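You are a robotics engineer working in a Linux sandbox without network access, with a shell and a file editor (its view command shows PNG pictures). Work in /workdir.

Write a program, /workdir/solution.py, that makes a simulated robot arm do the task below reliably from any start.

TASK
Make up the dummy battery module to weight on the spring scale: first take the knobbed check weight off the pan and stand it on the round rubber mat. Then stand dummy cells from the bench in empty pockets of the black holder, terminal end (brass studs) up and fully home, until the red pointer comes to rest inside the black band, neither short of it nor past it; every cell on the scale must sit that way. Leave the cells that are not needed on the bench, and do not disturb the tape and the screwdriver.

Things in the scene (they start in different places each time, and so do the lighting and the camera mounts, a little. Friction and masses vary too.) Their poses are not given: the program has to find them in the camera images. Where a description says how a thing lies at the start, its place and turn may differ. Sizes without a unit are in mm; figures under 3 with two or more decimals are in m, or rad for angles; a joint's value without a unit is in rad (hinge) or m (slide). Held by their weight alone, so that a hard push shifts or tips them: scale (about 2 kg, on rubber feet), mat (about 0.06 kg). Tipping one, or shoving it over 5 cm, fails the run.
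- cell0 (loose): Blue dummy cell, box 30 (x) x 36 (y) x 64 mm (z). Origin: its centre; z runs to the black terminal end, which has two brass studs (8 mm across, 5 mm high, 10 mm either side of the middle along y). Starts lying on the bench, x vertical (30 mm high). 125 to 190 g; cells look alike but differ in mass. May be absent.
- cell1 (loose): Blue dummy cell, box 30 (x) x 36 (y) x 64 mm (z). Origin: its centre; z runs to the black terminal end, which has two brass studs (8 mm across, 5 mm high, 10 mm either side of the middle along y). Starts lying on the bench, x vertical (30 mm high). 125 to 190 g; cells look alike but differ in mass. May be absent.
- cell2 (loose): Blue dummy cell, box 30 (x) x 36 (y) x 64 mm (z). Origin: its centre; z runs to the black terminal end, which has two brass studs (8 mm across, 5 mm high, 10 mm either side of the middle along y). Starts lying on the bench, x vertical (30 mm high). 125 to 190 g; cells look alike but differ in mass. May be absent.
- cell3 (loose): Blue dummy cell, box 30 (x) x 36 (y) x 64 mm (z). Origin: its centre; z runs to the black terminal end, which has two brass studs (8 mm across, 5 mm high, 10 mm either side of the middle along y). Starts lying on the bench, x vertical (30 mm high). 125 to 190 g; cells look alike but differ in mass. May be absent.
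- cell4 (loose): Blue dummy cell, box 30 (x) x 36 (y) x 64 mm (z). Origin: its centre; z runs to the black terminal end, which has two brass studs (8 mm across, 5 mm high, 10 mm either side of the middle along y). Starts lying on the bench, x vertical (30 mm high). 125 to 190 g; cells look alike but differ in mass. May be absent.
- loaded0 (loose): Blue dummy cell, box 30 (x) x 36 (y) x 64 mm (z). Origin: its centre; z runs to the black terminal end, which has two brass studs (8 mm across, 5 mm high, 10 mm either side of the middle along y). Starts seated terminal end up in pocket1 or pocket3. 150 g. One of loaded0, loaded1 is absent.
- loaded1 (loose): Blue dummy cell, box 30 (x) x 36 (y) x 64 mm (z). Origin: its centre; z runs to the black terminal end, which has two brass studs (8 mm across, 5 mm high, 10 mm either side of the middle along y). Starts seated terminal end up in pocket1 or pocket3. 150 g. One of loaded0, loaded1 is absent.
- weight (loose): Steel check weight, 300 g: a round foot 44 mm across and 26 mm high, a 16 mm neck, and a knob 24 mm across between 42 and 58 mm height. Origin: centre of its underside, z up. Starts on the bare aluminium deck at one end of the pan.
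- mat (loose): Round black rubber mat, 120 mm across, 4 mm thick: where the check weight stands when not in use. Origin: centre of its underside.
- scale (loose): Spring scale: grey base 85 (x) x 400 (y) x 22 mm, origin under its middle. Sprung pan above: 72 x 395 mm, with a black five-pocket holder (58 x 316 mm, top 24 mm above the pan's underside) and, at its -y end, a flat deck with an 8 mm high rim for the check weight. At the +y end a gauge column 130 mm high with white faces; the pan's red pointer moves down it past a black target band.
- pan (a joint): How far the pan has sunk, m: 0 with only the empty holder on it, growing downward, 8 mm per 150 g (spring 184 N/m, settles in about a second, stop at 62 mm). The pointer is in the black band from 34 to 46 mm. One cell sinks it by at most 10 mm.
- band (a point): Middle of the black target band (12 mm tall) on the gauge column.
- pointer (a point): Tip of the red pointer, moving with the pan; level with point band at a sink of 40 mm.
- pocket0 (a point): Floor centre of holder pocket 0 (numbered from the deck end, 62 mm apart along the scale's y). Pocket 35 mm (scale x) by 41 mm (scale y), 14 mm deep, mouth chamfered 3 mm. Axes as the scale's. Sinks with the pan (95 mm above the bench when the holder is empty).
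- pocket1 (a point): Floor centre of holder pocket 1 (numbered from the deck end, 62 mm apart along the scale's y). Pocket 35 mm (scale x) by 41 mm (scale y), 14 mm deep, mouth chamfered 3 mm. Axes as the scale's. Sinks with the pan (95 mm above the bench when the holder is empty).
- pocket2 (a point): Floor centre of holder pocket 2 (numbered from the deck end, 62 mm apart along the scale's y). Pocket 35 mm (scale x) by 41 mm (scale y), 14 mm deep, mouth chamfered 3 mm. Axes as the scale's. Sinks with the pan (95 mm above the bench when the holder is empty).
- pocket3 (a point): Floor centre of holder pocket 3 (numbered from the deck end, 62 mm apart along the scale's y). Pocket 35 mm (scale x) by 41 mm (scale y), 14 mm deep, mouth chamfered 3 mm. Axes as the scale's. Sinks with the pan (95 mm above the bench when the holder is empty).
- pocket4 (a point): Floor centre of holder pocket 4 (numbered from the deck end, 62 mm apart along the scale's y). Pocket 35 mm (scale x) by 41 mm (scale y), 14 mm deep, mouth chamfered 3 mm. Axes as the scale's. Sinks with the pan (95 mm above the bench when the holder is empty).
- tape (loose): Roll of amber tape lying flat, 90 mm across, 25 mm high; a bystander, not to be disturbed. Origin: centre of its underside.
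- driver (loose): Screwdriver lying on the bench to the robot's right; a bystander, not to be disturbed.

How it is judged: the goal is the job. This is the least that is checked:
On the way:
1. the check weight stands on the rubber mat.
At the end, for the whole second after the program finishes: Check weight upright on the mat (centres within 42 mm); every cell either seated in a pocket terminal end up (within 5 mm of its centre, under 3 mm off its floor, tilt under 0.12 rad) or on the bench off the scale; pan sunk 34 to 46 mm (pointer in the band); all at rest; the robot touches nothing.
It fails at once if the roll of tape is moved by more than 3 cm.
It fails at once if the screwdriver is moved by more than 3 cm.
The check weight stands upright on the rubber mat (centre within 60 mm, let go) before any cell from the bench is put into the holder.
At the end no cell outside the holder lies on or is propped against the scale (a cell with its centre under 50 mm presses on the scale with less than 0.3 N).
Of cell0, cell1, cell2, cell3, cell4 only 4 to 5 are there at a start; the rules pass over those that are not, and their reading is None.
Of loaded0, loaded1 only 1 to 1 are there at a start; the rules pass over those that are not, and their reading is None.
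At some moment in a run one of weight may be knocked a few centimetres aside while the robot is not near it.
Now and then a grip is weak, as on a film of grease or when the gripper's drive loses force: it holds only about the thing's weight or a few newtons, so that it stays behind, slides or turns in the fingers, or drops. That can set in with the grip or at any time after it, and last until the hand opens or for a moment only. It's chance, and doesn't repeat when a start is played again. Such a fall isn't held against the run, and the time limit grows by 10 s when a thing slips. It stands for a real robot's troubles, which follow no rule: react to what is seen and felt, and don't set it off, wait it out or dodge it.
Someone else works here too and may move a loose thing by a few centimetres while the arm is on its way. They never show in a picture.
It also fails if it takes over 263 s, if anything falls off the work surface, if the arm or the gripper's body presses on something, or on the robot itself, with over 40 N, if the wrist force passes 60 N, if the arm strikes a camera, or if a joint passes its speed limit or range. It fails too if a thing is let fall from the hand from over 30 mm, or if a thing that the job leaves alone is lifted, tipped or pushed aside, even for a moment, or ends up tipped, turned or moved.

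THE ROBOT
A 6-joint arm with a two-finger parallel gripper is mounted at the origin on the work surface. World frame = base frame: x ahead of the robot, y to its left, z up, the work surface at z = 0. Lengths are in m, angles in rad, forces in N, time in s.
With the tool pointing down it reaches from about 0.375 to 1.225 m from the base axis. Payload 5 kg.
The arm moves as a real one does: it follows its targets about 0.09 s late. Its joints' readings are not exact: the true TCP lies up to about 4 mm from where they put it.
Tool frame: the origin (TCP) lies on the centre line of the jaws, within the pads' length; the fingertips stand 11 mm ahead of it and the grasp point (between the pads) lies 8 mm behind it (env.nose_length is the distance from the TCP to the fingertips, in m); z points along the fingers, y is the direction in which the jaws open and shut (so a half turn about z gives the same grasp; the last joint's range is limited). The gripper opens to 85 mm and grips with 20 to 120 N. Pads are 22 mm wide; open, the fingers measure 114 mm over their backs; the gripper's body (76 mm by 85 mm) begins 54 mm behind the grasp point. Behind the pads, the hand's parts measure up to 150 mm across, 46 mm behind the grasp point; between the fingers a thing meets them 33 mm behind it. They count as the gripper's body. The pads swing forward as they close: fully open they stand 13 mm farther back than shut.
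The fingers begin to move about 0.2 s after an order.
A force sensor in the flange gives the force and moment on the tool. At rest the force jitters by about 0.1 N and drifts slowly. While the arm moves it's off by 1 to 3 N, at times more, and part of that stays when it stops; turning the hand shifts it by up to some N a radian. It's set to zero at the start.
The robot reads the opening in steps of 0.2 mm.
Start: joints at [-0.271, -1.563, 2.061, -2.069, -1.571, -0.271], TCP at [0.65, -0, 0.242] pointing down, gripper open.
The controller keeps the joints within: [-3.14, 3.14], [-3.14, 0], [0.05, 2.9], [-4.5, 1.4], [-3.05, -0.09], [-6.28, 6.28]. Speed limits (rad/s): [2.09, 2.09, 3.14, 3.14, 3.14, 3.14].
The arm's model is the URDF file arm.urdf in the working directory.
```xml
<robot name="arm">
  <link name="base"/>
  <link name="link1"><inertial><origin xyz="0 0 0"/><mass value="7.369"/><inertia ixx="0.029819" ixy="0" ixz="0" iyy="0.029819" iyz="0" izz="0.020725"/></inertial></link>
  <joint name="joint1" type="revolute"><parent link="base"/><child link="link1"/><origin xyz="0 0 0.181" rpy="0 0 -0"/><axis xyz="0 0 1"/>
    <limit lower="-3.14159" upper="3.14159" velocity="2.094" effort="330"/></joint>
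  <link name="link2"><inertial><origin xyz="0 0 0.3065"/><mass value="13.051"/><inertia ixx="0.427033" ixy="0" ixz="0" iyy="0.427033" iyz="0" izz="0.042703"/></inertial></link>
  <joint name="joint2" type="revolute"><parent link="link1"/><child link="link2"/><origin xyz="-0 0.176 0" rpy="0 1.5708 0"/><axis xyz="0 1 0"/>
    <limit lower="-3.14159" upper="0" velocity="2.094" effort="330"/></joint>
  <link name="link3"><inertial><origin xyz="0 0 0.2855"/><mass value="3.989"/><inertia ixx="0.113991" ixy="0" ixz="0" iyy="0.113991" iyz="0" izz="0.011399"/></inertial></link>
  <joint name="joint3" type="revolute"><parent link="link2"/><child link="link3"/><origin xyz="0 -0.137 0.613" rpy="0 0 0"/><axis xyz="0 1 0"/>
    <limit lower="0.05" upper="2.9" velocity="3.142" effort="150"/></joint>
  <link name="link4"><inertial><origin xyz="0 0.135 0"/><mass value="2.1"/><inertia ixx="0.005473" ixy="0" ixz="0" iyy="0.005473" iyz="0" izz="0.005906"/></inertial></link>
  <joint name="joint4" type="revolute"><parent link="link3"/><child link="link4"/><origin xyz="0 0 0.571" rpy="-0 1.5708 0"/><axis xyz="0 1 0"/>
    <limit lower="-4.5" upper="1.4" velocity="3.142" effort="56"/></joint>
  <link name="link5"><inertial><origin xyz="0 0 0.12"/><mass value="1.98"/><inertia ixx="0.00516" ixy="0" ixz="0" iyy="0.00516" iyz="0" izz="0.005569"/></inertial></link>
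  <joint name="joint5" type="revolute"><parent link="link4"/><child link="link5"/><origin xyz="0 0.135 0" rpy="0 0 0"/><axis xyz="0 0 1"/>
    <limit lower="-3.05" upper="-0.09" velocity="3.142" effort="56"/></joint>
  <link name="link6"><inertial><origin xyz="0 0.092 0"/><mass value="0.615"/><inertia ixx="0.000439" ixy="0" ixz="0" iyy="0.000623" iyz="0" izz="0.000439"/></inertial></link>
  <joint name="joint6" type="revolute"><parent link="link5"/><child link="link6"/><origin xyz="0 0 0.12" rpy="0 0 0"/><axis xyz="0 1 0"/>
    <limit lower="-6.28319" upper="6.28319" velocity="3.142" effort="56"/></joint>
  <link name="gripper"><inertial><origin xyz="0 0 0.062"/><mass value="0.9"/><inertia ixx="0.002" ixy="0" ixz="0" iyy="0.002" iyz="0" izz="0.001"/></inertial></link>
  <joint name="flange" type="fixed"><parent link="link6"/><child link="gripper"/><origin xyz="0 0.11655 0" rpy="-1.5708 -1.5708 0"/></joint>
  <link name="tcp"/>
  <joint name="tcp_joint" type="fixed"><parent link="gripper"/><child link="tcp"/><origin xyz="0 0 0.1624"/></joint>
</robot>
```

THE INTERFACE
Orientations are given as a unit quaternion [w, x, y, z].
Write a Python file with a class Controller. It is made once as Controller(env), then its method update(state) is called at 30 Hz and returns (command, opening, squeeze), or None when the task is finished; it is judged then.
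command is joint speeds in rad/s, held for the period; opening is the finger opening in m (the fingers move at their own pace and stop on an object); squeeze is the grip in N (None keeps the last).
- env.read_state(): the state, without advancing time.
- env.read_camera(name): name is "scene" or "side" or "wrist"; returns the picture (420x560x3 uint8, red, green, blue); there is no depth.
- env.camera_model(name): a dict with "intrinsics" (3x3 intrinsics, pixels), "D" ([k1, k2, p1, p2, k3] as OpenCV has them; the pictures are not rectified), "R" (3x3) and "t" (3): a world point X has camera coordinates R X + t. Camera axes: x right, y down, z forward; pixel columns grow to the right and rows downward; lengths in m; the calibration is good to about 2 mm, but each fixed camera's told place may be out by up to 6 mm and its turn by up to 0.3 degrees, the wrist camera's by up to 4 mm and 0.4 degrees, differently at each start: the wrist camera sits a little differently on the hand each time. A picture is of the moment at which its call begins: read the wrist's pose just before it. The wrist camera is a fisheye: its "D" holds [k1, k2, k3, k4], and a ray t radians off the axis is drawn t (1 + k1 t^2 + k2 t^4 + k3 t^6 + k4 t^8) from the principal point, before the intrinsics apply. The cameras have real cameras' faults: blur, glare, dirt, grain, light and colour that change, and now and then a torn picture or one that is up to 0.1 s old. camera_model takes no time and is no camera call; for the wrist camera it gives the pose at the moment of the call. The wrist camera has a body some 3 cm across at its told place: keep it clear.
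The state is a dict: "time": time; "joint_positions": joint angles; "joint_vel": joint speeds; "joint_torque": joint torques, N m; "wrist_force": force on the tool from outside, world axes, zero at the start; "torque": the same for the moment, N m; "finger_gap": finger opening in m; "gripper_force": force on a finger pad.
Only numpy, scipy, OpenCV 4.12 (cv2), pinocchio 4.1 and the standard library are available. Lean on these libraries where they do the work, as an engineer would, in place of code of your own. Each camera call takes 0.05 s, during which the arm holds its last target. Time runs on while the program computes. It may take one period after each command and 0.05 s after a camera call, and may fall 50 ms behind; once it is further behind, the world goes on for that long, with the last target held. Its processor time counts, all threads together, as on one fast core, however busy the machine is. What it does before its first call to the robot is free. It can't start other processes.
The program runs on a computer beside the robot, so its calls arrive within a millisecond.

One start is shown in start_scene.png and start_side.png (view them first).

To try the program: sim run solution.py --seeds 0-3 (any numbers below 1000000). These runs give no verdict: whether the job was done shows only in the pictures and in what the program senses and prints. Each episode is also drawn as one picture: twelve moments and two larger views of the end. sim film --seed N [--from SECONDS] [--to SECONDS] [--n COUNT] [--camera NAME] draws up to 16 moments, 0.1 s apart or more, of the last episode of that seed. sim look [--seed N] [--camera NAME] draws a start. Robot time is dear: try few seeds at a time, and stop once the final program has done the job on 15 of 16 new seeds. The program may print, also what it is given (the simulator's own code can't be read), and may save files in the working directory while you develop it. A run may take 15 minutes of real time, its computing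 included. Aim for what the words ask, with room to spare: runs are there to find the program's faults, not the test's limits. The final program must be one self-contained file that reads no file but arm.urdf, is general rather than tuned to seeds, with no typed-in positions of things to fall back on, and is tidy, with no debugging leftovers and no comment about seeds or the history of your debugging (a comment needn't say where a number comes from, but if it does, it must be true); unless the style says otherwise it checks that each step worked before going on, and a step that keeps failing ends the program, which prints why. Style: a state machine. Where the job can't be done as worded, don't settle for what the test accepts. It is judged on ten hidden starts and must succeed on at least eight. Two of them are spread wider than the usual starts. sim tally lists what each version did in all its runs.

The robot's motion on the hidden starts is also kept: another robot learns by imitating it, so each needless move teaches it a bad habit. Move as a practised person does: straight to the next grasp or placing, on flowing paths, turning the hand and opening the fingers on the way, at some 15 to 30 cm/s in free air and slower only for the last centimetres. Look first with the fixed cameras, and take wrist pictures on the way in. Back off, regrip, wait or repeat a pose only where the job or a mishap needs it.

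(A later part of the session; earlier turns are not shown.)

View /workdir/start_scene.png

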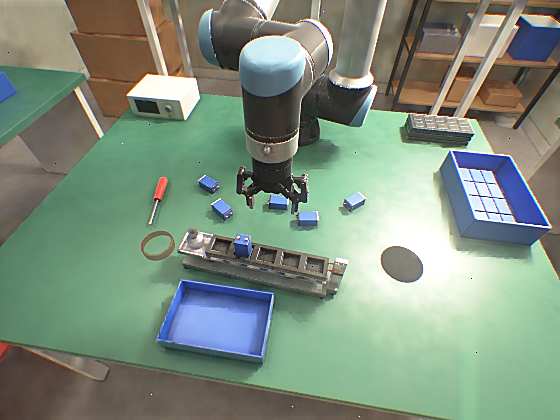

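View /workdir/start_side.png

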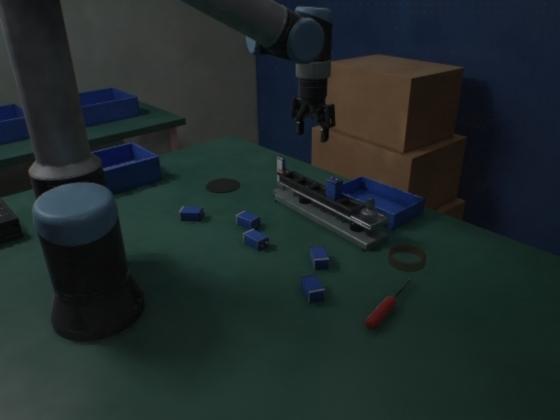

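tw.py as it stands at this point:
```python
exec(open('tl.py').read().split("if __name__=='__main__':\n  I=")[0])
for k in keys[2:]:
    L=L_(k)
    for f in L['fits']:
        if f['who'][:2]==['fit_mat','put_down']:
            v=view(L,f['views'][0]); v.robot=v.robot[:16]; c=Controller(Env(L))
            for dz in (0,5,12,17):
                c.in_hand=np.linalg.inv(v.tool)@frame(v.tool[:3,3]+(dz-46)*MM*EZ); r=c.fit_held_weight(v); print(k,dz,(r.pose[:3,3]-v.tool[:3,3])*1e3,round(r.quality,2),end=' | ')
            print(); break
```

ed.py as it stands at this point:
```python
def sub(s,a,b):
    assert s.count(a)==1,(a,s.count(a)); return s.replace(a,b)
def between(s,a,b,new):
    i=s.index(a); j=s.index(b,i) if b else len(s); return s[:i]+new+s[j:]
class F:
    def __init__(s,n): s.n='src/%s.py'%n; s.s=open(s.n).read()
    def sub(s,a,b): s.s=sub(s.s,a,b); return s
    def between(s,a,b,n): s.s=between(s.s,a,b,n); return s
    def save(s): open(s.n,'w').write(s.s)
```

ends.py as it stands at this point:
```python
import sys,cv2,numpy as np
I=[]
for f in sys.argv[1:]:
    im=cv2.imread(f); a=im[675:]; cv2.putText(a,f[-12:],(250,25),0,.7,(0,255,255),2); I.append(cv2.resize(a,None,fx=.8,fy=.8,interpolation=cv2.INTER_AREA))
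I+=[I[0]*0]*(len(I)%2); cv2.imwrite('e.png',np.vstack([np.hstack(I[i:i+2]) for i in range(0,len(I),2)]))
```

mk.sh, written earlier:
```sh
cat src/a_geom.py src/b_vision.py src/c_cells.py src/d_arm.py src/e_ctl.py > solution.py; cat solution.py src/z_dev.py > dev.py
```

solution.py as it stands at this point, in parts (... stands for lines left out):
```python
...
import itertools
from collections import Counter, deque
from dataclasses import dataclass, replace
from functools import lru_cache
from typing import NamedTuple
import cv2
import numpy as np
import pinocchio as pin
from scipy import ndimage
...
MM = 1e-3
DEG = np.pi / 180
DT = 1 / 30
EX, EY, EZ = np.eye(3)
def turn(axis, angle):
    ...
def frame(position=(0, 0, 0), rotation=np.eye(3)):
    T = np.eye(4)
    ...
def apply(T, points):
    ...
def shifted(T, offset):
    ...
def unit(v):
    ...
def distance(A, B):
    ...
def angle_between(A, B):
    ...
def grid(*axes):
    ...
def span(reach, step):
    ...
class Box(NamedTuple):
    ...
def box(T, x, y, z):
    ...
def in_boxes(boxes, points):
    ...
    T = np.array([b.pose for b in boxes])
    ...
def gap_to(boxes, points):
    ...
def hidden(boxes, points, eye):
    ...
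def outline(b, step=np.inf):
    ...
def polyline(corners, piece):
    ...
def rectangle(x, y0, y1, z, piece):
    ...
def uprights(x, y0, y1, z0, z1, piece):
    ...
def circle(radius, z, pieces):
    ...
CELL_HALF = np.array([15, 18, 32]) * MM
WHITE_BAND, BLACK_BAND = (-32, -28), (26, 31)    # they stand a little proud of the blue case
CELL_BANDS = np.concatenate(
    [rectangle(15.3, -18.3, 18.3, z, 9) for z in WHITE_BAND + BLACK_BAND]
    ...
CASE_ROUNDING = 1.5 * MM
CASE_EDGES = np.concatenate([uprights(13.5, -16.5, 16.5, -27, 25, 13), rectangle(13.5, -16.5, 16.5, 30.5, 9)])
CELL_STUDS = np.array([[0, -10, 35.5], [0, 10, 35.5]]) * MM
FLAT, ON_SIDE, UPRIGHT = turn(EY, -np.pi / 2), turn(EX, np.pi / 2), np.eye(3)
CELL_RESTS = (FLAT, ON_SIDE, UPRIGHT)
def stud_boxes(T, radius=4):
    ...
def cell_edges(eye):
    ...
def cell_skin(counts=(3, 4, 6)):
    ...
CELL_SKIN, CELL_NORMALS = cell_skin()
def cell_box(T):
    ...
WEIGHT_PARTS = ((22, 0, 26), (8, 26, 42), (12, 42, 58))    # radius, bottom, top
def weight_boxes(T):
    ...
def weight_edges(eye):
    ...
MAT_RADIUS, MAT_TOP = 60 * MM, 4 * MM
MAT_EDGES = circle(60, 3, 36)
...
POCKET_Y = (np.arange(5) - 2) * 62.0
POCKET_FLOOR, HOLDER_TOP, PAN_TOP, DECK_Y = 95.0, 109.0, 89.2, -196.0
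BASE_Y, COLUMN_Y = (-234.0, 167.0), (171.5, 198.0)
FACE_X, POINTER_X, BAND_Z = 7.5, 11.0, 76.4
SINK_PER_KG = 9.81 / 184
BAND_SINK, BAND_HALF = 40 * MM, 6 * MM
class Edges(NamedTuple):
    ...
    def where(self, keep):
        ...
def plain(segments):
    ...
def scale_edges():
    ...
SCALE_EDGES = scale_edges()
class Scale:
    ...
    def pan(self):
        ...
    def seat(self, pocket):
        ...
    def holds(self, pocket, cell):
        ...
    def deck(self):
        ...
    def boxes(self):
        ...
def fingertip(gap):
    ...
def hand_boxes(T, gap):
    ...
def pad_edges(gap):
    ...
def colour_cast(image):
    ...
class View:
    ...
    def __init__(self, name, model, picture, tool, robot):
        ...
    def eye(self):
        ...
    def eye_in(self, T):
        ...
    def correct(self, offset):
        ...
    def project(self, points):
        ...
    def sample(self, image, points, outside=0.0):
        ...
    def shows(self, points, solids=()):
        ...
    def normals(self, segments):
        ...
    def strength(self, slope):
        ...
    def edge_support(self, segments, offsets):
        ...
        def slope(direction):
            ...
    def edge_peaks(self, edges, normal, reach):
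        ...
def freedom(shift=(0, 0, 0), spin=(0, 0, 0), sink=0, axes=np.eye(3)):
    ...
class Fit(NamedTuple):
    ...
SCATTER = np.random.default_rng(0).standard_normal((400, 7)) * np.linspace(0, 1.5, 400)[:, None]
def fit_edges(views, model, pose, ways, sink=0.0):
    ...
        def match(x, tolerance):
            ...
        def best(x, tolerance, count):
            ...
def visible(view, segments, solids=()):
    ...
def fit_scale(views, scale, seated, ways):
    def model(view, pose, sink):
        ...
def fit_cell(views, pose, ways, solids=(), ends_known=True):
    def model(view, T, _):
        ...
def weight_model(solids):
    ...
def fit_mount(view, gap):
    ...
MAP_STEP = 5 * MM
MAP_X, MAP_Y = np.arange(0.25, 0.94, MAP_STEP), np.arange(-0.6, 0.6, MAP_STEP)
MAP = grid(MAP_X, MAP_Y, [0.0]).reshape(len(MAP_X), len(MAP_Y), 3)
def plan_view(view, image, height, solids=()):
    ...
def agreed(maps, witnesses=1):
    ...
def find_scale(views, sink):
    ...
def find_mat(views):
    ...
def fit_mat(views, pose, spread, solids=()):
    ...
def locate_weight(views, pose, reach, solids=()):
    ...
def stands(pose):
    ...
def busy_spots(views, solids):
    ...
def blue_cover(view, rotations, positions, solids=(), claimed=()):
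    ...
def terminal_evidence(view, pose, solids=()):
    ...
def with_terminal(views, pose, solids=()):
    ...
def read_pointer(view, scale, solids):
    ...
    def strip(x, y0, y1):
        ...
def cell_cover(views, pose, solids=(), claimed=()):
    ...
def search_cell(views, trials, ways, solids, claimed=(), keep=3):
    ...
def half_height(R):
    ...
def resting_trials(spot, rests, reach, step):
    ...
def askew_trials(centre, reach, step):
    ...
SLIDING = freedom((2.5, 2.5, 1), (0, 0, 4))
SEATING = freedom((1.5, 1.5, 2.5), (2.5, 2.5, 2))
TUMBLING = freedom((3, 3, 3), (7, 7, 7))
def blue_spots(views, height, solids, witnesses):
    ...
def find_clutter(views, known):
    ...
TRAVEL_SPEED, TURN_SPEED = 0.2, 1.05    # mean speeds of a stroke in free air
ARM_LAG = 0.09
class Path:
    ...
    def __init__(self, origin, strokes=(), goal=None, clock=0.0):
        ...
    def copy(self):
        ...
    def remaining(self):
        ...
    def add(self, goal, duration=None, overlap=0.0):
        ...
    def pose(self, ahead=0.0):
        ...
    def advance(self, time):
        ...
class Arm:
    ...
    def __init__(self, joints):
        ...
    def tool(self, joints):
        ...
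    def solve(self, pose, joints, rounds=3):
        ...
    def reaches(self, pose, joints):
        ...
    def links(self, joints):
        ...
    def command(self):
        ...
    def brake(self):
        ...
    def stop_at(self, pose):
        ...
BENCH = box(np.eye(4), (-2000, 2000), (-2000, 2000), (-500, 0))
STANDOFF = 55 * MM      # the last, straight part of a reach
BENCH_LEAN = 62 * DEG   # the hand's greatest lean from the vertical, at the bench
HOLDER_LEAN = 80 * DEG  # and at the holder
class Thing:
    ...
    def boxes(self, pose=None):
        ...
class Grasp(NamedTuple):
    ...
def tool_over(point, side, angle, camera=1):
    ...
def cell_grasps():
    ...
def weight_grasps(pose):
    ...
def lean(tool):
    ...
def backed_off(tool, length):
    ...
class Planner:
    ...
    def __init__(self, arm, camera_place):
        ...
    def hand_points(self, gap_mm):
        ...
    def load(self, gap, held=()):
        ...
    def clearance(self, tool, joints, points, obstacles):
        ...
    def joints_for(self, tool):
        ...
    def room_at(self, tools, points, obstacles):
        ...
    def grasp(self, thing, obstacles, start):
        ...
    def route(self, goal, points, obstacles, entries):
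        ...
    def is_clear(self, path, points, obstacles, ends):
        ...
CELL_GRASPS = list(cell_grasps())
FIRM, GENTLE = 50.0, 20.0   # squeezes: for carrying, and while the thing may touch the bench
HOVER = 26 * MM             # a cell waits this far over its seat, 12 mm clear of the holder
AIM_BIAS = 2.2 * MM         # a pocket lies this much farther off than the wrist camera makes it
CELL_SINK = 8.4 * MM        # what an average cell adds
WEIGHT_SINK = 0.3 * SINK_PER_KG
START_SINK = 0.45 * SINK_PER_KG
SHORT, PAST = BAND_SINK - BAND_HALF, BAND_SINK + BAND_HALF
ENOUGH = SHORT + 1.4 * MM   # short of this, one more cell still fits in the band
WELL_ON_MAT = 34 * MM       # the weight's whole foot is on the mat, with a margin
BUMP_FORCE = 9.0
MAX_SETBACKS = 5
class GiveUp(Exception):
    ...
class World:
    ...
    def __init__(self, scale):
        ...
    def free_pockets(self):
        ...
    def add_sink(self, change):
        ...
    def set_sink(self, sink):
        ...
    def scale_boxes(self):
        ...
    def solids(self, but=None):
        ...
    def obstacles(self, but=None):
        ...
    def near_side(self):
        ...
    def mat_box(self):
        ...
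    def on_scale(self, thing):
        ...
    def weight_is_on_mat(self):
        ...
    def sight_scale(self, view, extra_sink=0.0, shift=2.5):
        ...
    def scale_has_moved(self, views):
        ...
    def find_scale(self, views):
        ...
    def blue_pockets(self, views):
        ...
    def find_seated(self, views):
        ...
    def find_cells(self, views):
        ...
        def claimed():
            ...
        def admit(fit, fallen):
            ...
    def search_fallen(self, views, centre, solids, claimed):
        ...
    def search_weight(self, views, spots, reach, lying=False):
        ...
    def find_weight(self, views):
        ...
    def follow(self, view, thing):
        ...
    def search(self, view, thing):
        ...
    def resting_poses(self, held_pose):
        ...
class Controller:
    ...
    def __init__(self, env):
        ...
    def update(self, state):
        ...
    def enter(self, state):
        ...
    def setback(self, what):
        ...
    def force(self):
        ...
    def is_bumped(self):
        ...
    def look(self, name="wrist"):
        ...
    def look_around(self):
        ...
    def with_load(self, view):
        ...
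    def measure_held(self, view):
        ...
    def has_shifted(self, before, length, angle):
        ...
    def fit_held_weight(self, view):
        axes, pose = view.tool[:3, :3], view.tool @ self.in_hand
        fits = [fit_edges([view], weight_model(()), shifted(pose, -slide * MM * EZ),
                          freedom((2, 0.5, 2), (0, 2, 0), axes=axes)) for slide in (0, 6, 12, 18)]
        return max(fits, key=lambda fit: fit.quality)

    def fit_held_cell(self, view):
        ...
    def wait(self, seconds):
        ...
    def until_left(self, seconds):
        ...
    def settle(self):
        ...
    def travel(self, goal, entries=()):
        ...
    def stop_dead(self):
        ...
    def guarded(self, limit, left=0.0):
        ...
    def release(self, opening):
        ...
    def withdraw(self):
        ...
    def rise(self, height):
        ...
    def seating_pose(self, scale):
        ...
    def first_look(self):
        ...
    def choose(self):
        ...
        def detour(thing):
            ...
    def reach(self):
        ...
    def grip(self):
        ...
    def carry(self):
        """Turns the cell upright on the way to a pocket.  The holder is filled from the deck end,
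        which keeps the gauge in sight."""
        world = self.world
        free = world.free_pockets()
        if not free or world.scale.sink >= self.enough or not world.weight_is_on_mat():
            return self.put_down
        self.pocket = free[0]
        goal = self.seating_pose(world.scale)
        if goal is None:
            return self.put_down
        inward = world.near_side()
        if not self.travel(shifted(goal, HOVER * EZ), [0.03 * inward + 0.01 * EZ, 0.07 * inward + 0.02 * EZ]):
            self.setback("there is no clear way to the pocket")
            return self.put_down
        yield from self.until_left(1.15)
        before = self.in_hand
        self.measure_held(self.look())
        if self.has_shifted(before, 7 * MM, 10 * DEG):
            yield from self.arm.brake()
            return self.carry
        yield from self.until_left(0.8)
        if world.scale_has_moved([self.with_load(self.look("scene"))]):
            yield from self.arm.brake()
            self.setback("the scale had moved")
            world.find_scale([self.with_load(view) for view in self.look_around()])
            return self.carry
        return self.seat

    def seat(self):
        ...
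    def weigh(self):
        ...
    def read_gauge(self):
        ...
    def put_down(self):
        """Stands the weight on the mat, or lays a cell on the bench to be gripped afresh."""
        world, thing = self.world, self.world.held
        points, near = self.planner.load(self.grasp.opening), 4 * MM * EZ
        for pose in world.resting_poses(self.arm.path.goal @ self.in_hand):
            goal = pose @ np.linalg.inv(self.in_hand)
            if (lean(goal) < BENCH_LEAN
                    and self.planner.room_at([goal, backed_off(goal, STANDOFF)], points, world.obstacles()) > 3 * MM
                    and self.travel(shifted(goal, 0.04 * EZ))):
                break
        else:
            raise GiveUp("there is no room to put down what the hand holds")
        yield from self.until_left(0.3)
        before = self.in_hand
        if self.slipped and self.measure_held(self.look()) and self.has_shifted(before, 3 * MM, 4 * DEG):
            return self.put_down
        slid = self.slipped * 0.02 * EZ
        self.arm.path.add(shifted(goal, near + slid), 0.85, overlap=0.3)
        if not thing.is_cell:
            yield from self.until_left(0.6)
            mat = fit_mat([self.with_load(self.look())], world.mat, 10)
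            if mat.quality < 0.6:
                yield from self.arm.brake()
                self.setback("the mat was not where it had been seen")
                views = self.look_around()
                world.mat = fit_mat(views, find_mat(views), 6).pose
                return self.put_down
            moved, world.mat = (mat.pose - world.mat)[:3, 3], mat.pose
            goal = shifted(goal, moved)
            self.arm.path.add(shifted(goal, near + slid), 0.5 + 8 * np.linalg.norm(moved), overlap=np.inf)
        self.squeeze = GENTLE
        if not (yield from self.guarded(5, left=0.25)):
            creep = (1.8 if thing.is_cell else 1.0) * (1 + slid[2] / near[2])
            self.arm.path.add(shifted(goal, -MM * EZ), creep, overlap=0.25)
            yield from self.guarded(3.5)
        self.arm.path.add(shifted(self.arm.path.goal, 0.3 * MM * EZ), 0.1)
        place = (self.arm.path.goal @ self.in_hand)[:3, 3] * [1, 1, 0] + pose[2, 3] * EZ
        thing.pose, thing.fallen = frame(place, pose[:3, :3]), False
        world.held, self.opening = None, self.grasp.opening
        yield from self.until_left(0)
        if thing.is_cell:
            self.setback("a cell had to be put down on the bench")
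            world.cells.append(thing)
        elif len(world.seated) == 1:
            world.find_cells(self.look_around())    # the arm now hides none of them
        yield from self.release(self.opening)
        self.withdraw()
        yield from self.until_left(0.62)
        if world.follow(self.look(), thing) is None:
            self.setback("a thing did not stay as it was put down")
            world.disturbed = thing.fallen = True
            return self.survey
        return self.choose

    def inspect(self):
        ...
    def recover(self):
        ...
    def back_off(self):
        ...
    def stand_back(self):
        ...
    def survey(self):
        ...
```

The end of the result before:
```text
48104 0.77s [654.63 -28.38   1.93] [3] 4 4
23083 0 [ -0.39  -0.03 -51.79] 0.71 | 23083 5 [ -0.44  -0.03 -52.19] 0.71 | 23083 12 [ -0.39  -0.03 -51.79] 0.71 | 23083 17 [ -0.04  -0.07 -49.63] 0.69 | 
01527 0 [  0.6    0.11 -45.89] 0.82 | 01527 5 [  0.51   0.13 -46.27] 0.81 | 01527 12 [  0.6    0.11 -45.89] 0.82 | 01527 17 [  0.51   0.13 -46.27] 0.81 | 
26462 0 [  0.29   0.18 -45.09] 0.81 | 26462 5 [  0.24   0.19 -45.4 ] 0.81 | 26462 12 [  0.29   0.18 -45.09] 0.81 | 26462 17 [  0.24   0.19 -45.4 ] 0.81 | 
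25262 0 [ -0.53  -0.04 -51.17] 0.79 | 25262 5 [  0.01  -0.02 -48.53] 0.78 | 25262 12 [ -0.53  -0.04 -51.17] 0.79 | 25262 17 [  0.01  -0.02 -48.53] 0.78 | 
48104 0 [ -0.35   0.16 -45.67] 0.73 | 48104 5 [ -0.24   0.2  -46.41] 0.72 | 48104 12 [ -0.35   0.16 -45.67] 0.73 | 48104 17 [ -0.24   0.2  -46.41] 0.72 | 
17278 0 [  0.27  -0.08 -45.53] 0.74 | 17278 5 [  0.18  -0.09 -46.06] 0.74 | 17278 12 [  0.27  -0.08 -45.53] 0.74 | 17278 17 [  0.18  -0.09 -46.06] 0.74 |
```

```bash
cd /workdir && cat >> tw.py <<'E'
I=[]
for k in keys[2:]:
    L=L_(k); T=[t for t in L['ticks'] if t['name']=='put_down' and t['time']<16]
    print(k,'min z %.1f'%(min(t['tool'][2,3] for t in T)*1e3),'gap',[round(t['finger_gap']*1e3,1) for t in T[::25]])
    if k in('23083','25262'):
      f=[f for f in L['fits'] if f['who'][:2]==['fit_mat','put_down']][0]; v=view(L,f['views'][0])
      for z in (46,51.5): I.append(draw(v,weight_model(())(v,frame(v.tool[:3,3]-z*MM*EZ),0).segments,size=(600,600),pad=25))
sheet(I,2)
E
python3 tw.py | tail -7
```

View /workdir/z.png

```text
48104 0 [ -0.35   0.16 -45.67] 0.73 | 48104 5 [ -0.24   0.2  -46.41] 0.72 | 48104 12 [ -0.35   0.16 -45.67] 0.73 | 48104 17 [ -0.24   0.2  -46.41] 0.72 | 
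17278 0 [  0.27  -0.08 -45.53] 0.74 | 17278 5 [  0.18  -0.09 -46.06] 0.74 | 17278 12 [  0.27  -0.08 -45.53] 0.74 | 17278 17 [  0.18  -0.09 -46.06] 0.74 | 
23083 min z 55.2 gap [21.8, 21.6, 21.6, 21.6, 21.6, 21.6, 21.6]
01527 min z 49.3 gap [21.8, 21.8, 21.8, 21.8, 21.8, 21.8]
26462 min z 49.1 gap [21.8, 21.8, 21.8, 21.8, 21.8, 21.8]
25262 min z 52.1 gap [21.8, 21.8, 21.8, 21.8, 21.8, 21.8, 21.8]
48104 min z 50.7 gap [21.8, 21.8, 21.8, 21.8, 21.8, 21.8]
Traceback (most recent call last):
  File "/workdir/tw.py", line 13, in <module>
    print(k,'min z %.1f'%(min(t['tool'][2,3] for t in T)*1e3),'gap',[round(t['finger_gap']*1e3,1) for t in T[::25]])
                          ~~~^^^^^^^^^^^^^^^^^^^^^^^^^^^
ValueError: min() iterable argument is empty
```

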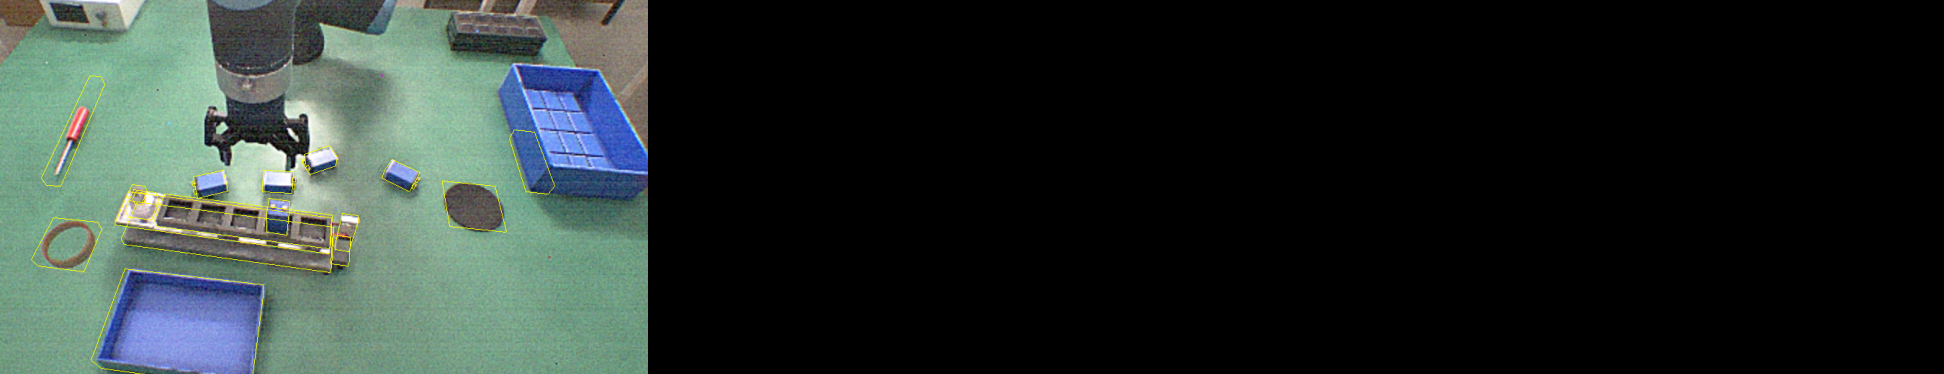

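```bash
cd /workdir && cat > p7.py <<'E'
from ed import *
e=F('e_ctl')
e.between("        before = self.in_hand\n        if self.slipped and self.measure_held","        self.arm.path.add(shifted(self.arm.path.goal, 0.3",'''        self.arm.path.add(shifted(goal, near * EZ), 0.85, overlap=0.3)
        yield from self.until_left(0.62)
        view, before = self.look(), self.in_hand
        self.measure_held(view)
        if self.has_shifted(before, 22 * MM, 8 * DEG):
            yield from self.arm.brake()
            return self.put_down
        if not thing.is_cell:
            mat = fit_mat([self.with_load(view)], world.mat, 10)
            if mat.quality < 0.6:
                yield from self.arm.brake()
                self.setback("the mat was not where it had been seen")
                views = self.look_around()
                world.mat = fit_mat(views, find_mat(views), 6).pose
                return self.put_down
            pose, world.mat = shifted(pose, (mat.pose - world.mat)[:3, 3]), mat.pose
        aim, goal = goal, pose @ np.linalg.inv(self.in_hand)
        doubt = 5 * near if self.slipped else near
        self.arm.path.add(shifted(goal, doubt * EZ), 0.5 + 8 * np.linalg.norm((goal - aim)[:2, 3]), overlap=np.inf)
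        self.squeeze = GENTLE
        if not (yield from self.guarded(5, left=0.25)):
            self.arm.path.add(shifted(goal, -MM * EZ), (1.8 if thing.is_cell else 1.0) * doubt / near, overlap=0.25)
            yield from self.guarded(3.5)
''').sub("self.grasp.opening), 4 * MM * EZ","self.grasp.opening), 4 * MM").sub("(0, 2, 0), axes=axes)) for slide","(0, 3 * self.slipped, 0), axes=axes))\n                for slide").save()
E
python3 p7.py; sh mk.sh; cat dev.py src/y_feel.py > feel.py; sim run feel.py --seeds 6-7
```

```text
seed 6: ran (74.99 s, 1.48 s of it while the program computed)
  peaks (forces smoothed over 0.04 s; joint_speed as a share of its limit): {'wrist_N': 11.55, 'joint_speed': 0.56}; upsets: ['weight knocked at 10.0 s']
  printed:
    walls pocket 0 [1.8 3.6 3.1 2.2] centre x -0.91 y 0.41 lean 45
    walls pocket 1 [2.2 3.1 2.4 2.8] centre x -0.41 y -0.16 lean 45
    walls pocket 2 [2.4 2.9 4.1 1.1] centre x -0.23 y 1.53 lean 45
    54.7 s: a cell had to be put down on the bench
    61.1 s: the cell did not go into its pocket
    62.6 s: the cell and its pocket were not seen clearly
    walls pocket 4 [1.7 3.6 3.2 2.1] centre x -0.95 y 0.56 lean 50
    Done: 5 cells seated, pointer at 41.0 mm.
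    log 48104
seed 7: ran (70.43 s, 1.57 s of it while the program computed)
  peaks (forces smoothed over 0.04 s; joint_speed as a share of its limit): {'wrist_N': 8.34, 'joint_speed': 0.68}; upsets: ['weight knocked at 12.8 s']
  printed:
    walls pocket 0 [1.5 3.5 2.6 2.4] centre x -1.00 y 0.08 lean 45
    walls pocket 2 [2.  3.3 2.6 2.6] centre x -0.68 y 0.01 lean 45
    walls pocket 3 [1.7 3.5 3.  2.2] centre x -0.88 y 0.38 lean 45
    walls pocket 4 [2.2 3.1 3.  2.2] centre x -0.44 y 0.39 lean 45
    61.8 s: the weight had been knocked aside
    Done: 5 cells seated, pointer at 37.8 mm.
    log 24339
seed 6 drawn, picture: /workdir/pics/film_20_6.png
seed 7 drawn, picture: /workdir/pics/film_20_7.png
2 run
```

```bash
cd /workdir && sed -n '/^ 4[7-9]\./,$p' data/run_48104.txt | cut -c1-170; grep -n 'pointer\|home' data/run_24339.txt; python3 ends.py pics/film_20_*
```

View /workdir/e.png

```text
 48.02 ## walls pocket 2 [2.4 2.9 4.1 1.1] centre x -0.23 y 1.53 lean 45
 48.28 > weigh seated [3, 0, 1] cells  
 48.52    fit#89 fit_scale/sight_scale [29] q=0.59 [652.4 -30.    0.7] d [-2.2 -1.6 -1.2] 0.6deg sink 33.9
 48.52    fit#90 fit_cell/weigh [29] q=0.79 [653.4 -30.8  93.4] d [ 0.9 -1.5 -0.3] 1.0deg 
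 48.52    home 2 [ 0.9 -1.5 -0.3] tilt 0.9
 48.52 > choose seated [3, 0, 1, 2] cells [((540, -124, 16), 0)] 
 48.52 > read_gauge seated [3, 0, 1, 2] cells  
 49.23    fit#91 fit_scale/sight_scale [30] q=0.63 [653.2 -30.6   0.6] d [-1.5 -2.2 -1.3] 0.5deg sink 33.8
 49.23    pointer 33.75 fit 33.83
 49.32    fit#92 fit_scale/sight_scale [31] q=0.63 [652.9 -30.9   0.8] d [-1.8 -2.5 -1.1] 0.4deg sink 33.4
 49.32    pointer 33.75 fit 33.44
 49.40    fit#93 fit_scale/sight_scale [32] q=0.65 [652.8 -31.1   1.1] d [-1.8 -2.7 -0.8] 0.3deg sink 34.0
 49.40    pointer 33.75 fit 34.04
 49.40 > choose seated [3, 0, 1, 2] cells [((540, -124, 16), 0)] 
 49.48 > reach seated [3, 0, 1, 2] cells  grasp 2.46 lean 15 open 48
 50.92    fit#94 fit_cell/follow [33] q=0.81 [ 537.5 -123.8   16. ] d [-2.4 -0.2 -0.2] 0.3deg 
 51.70 > grip seated [3, 0, 1, 2] cells  
 52.07 > carry seated [3, 0, 1, 2] cells  
 52.07 > put_down seated [3, 0, 1, 2] cells  
 52.97    fit#95 fit_cell/fit_held_cell [34] q=0.85 [ 492.4 -119.5   52.3] d [-0.2  0.5 -0.9] 0.1deg 
 52.97    fit#96 fit_cell/fit_held_cell [34] q=0.87 [ 492.4 -119.2   52.7] d [-0.1  0.8 -0.4] 2.0deg 
 54.72 ## 54.7 s: a cell had to be put down on the bench
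 55.12    fit#97 fit_cell/follow [35] q=0.83 [ 489.4 -120.2   14.2] d [-0.5 -0.2 -0.8] 0.4deg 
 55.12 > choose seated [3, 0, 1, 2] cells [((490, -120, 15), 0)] 
 55.20 > reach seated [3, 0, 1, 2] cells  grasp 0.16 lean 45 open 58
 56.00    fit#98 fit_cell/follow [36] q=0.77 [ 488.9 -119.7   13.7] d [-1.1  0.3 -1.3] 0.7deg 
 56.75 > grip seated [3, 0, 1, 2] cells  
 57.18 > carry seated [3, 0, 1, 2] cells  
 58.48    fit#99 fit_cell/fit_held_cell [37] q=0.89 [533.9 -15.   92.6] d [-0.2  0.2  0.1] 0.2deg 
 58.48    fit#100 fit_cell/fit_held_cell [37] q=0.90 [533.8 -15.   92.8] d [-0.3  0.2  0.4] 0.6deg 
 58.87    fit#101 fit_scale/scale_has_moved [38] q=0.80 [655.3 -28.2   1.7] d [ 0.6  0.1 -0.2] 0.2deg sink 33.0
 58.87    fit#102 fit_scale/scale_has_moved [38] q=0.80 [655.4 -28.2   1.8] d [ 0.7  0.2 -0.1] 0.3deg sink 33.0
 58.87 > seat seated [3, 0, 1, 2] cells  
 59.82    fit#103 fit_cell/fit_held_cell [39] q=0.75 [657.2  95.6 120.6] d [ 0.1 -0.  -0.2] 0.1deg 
 59.82    fit#104 fit_cell/fit_held_cell [39] q=0.75 [657.6  95.5 120.5] d [ 0.4 -0.1 -0.3] 0.4deg 
 59.82    fit#105 fit_scale/sight_scale [39] q=0.48 [653.3 -30.5   1.4] d [-1.3 -2.1 -0.5] 0.0deg sink 33.6
 59.90    fit#106 fit_cell/fit_held_cell [40] q=0.77 [657.3  95.6 120.6] d [-0. -0. -0.] 0.0deg 
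 59.90    fit#107 fit_cell/fit_held_cell [40] q=0.76 [657.3  95.6 120.6] d [ 0.1 -0.  -0.1] 0.0deg 
 59.90    fit#108 fit_scale/sight_scale [40] q=0.50 [653.6 -29.5   1. ] d [-1.1 -1.1 -0.9] 0.2deg sink 33.3
 59.98    fit#109 fit_cell/fit_held_cell [41] q=0.79 [657.3  95.6 121. ] d [0.  0.1 0.3] 0.3deg 
 59.98    fit#110 fit_cell/fit_held_cell [41] q=0.83 [657.5  95.6 120.8] d [0.2 0.1 0.2] 1.4deg 
 59.98    fit#111 fit_scale/sight_scale [41] q=0.50 [652.9 -29.6   1.1] d [-1.7 -1.2 -0.8] 0.1deg sink 33.0
 61.13    fit#112 fit_scale/sight_scale [42] q=0.41 [655.1 -29.   -0.3] d [ 0.5 -0.6 -2.2] 0.2deg sink 39.2
 61.13    fit#113 fit_scale/sight_scale [42] q=0.42 [654.5 -28.9  -0.1] d [-0.1 -0.5 -2. ] 0.1deg sink 48.3
 61.13    fit#114 fit_scale/sight_scale [42] q=0.48 [654.  -29.3   0.6] d [-0.7 -0.9 -1.4] 0.1deg sink 56.8
 61.13 ## 61.1 s: the cell did not go into its pocket
 61.13 > seat seated [3, 0, 1, 2] cells  
 62.12    fit#115 fit_cell/fit_held_cell [43] q=0.30 [658.5  94.4 125.9] d [ 0.  -0.2  0.1] 0.1deg 
 62.12    fit#116 fit_cell/fit_held_cell [43] q=0.78 [656.7  94.3 120.5] d [-1.9 -0.3 -5.4] 4.7deg 
 62.12    fit#117 fit_scale/sight_scale [43] q=0.47 [650.9 -31.2   3.2] d [-3.7 -2.8  1.3] 0.2deg sink 36.6
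 62.20    fit#118 fit_cell/fit_held_cell [44] q=0.76 [656.4  94.3 120.6] d [-0.2 -0.1  0.2] 0.1deg 
 62.20    fit#119 fit_cell/fit_held_cell [44] q=0.79 [656.4  94.2 120.3] d [-0.2 -0.1 -0.1] 1.1deg 
 62.20    fit#120 fit_scale/sight_scale [44] q=0.46 [652.5 -31.4   2.3] d [-2.2 -3.   0.4] 0.2deg sink 37.3
 62.28    fit#121 fit_cell/fit_held_cell [45] q=0.76 [656.5  94.2 120.7] d [ 0.2 -0.   0.1] 0.1deg 
 62.28    fit#122 fit_cell/fit_held_cell [45] q=0.77 [657.5  94.2 120.2] d [ 1.1 -0.1 -0.4] 1.0deg 
 62.28    fit#123 fit_scale/sight_scale [45] q=0.50 [653.1 -29.5   1.3] d [-1.5 -1.1 -0.6] 0.1deg sink 33.3
 62.37    fit#124 fit_cell/fit_held_cell [46] q=0.74 [656.5  94.2 120.6] d [-0.1 -0.  -0.1] 0.1deg 
 62.37    fit#125 fit_cell/fit_held_cell [46] q=0.76 [656.7  94.2 120.3] d [ 0.1 -0.  -0.3] 0.9deg 
 62.37    fit#126 fit_scale/sight_scale [46] q=0.48 [653.6 -30.4   1.1] d [-1.1 -2.  -0.9] 0.2deg sink 33.7
 62.45    fit#127 fit_cell/fit_held_cell [47] q=0.82 [656.4  94.2 120.5] d [-0.1 -0.  -0. ] 0.1deg 
 62.45    fit#128 fit_cell/fit_held_cell [47] q=0.83 [656.5  94.2 120.4] d [ 0.  -0.  -0.2] 0.7deg 
 62.45    fit#129 fit_scale/sight_scale [47] q=0.48 [655.  -29.6  -0.5] d [ 0.4 -1.2 -2.4] 0.4deg sink 30.4
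 62.53    fit#130 fit_cell/fit_held_cell [48] q=0.83 [656.4  94.2 120.5] d [0. 0. 0.] 0.0deg 
 62.53    fit#131 fit_cell/fit_held_cell [48] q=0.83 [656.6  94.2 120.5] d [ 0.2  0.  -0. ] 0.1deg 
 62.53    fit#132 fit_scale/sight_scale [48] q=0.54 [653.2 -29.7   1.6] d [-1.5 -1.4 -0.3] 0.2deg sink 33.4
 62.62 ## 62.6 s: the cell and its pocket were not seen clearly
 63.48    fit#133 fit_scale/scale_has_moved [49, 50, 51] q=0.63 [654.8 -29.6   0. ] d [ 0.2 -1.2 -1.9] 0.4deg sink 31.0
 63.48    fit#134 fit_scale/scale_has_moved [49, 50, 51] q=0.63 [654.8 -29.7  -0. ] d [ 0.2 -1.3 -1.9] 0.4deg sink 31.0
 63.48 > carry seated [3, 0, 1, 2] cells  
 63.48    fit#142 fit_cell/fit_held_cell [52] q=0.70 [656.4  94.3 140.5] d [-0.1  0.1  0. ] 0.1deg 
 63.48    fit#143 fit_cell/fit_held_cell [52] q=0.73 [655.4  94.4 140.6] d [-1.   0.2  0.1] 0.9deg 
 63.48    fit#144 fit_scale/scale_has_moved [53] q=0.80 [655.3 -28.3   1.6] d [ 0.7  0.1 -0.3] 0.2deg sink 32.4
 63.48    fit#145 fit_scale/scale_has_moved [53] q=0.80 [655.4 -28.3   1.7] d [ 0.8  0.1 -0.2] 0.2deg sink 32.3
 63.48 > seat seated [3, 0, 1, 2] cells  
 64.73    fit#146 fit_cell/fit_held_cell [54] q=0.76 [657.3  95.7 121.5] d [-0.   0.1 -0.2] 0.0deg 
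 64.73    fit#147 fit_cell/fit_held_cell [54] q=0.76 [657.4  95.8 121.4] d [ 0.1  0.1 -0.3] 0.1deg 
 64.73    fit#148 fit_scale/sight_scale [54] q=0.51 [652.8 -29.7   1.4] d [-1.8 -1.3 -0.5] 0.2deg sink 33.1
 64.82    fit#149 fit_cell/fit_held_cell [55] q=0.76 [657.5  95.8 121.7] d [0.1 0.1 0.1] 0.1deg 
 64.82    fit#150 fit_cell/fit_held_cell [55] q=0.77 [658.1  95.8 121.6] d [ 0.7  0.1 -0. ] 0.2deg 
 64.82    fit#151 fit_scale/sight_scale [55] q=0.49 [652.7 -29.7   1.1] d [-1.9 -1.4 -0.8] 0.1deg sink 33.1
 65.97    fit#152 fit_scale/sight_scale [56] q=0.56 [652.4 -29.3   1.1] d [-2.3 -0.9 -0.9] 0.3deg sink 40.3
 65.97    fit#153 fit_scale/sight_scale [56] q=0.52 [652.1 -29.2   3.6] d [-2.5 -0.9  1.7] 0.2deg sink 42.7
 65.97    fit#154 fit_scale/sight_scale [56] q=0.37 [655.2 -29.1  -0.6] d [ 0.6 -0.7 -2.5] 0.2deg sink 54.5
 71.65 ## walls pocket 4 [1.7 3.6 3.2 2.1] centre x -0.95 y 0.56 lean 50
 71.92 > weigh seated [3, 0, 1, 2] cells  
 72.15    fit#155 fit_scale/sight_scale [57] q=0.52 [653.5 -31.    0.7] d [-1.1 -2.6 -1.2] 0.3deg sink 40.9
 72.15    fit#156 fit_cell/weigh [57] q=0.70 [657.9  94.8  86.1] d [ 1.6  1.4 -0.1] 1.3deg 
 72.15    home 4 [ 1.6  1.4 -0.1] tilt 1.3
 72.15 > choose seated [3, 0, 1, 2, 4] cells [] 
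 72.15 > read_gauge seated [3, 0, 1, 2, 4] cells  
 72.87    fit#157 fit_scale/sight_scale [58] q=0.58 [652.8 -29.8   2. ] d [-1.8 -1.4  0.1] 0.4deg sink 41.3
 72.87    pointer 40.75 fit 41.29
 72.95    fit#158 fit_scale/sight_scale [59] q=0.56 [652.7 -29.8   1.6] d [-2.  -1.4 -0.3] 0.2deg sink 40.6
 72.95    pointer 40.75 fit 40.59
 73.03    fit#159 fit_scale/sight_scale [60] q=0.59 [652.9 -29.8   1.9] d [-1.7 -1.4  0. ] 0.4deg sink 41.4
 73.03    pointer 40.75 fit 41.39
 73.03 > choose seated [3, 0, 1, 2, 4] cells [] 
 73.03 > inspect seated [3, 0, 1, 2, 4] cells  
 73.15    fit#160 fit_scale/inspect [61, 62, 63] q=0.67 [654.5 -29.5   0.2] d [-0.1 -1.1 -1.7] 0.2deg sink 39.9
 73.15    fit#161 fit_mat/inspect [61, 62, 63] q=0.80 [518.5 428.2   0. ] d [-0.4 -3.   0. ] 0.0deg 
 73.15    fit#162 locate_weight/search_weight [61, 62, 63] q=0.75 [516.5 458.1   3.6] d [ 0.4 -0.1 -0.4] 0.0deg 
 73.15 ## Done: 5 cells seated, pointer at 41.0 mm.
46: 21.57    home 0 [ 1.5 -0.2  0.4] tilt 0.5
70: 34.72    home 2 [1.5 0.1 0.2] tilt 0.7
94: 47.57    home 3 [ 1.5 -0.1  0.4] tilt 1.1
118: 60.78    home 4 [ 1.5 -0.  -0.3] tilt 0.7
122: 61.50    pointer 38.25 fit 37.44
124: 61.58    pointer 38.25 fit 37.41
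126: 61.67    pointer 38.5 fit 37.43
149: 68.59 ## Done: 5 cells seated, pointer at 37.8 mm.
```

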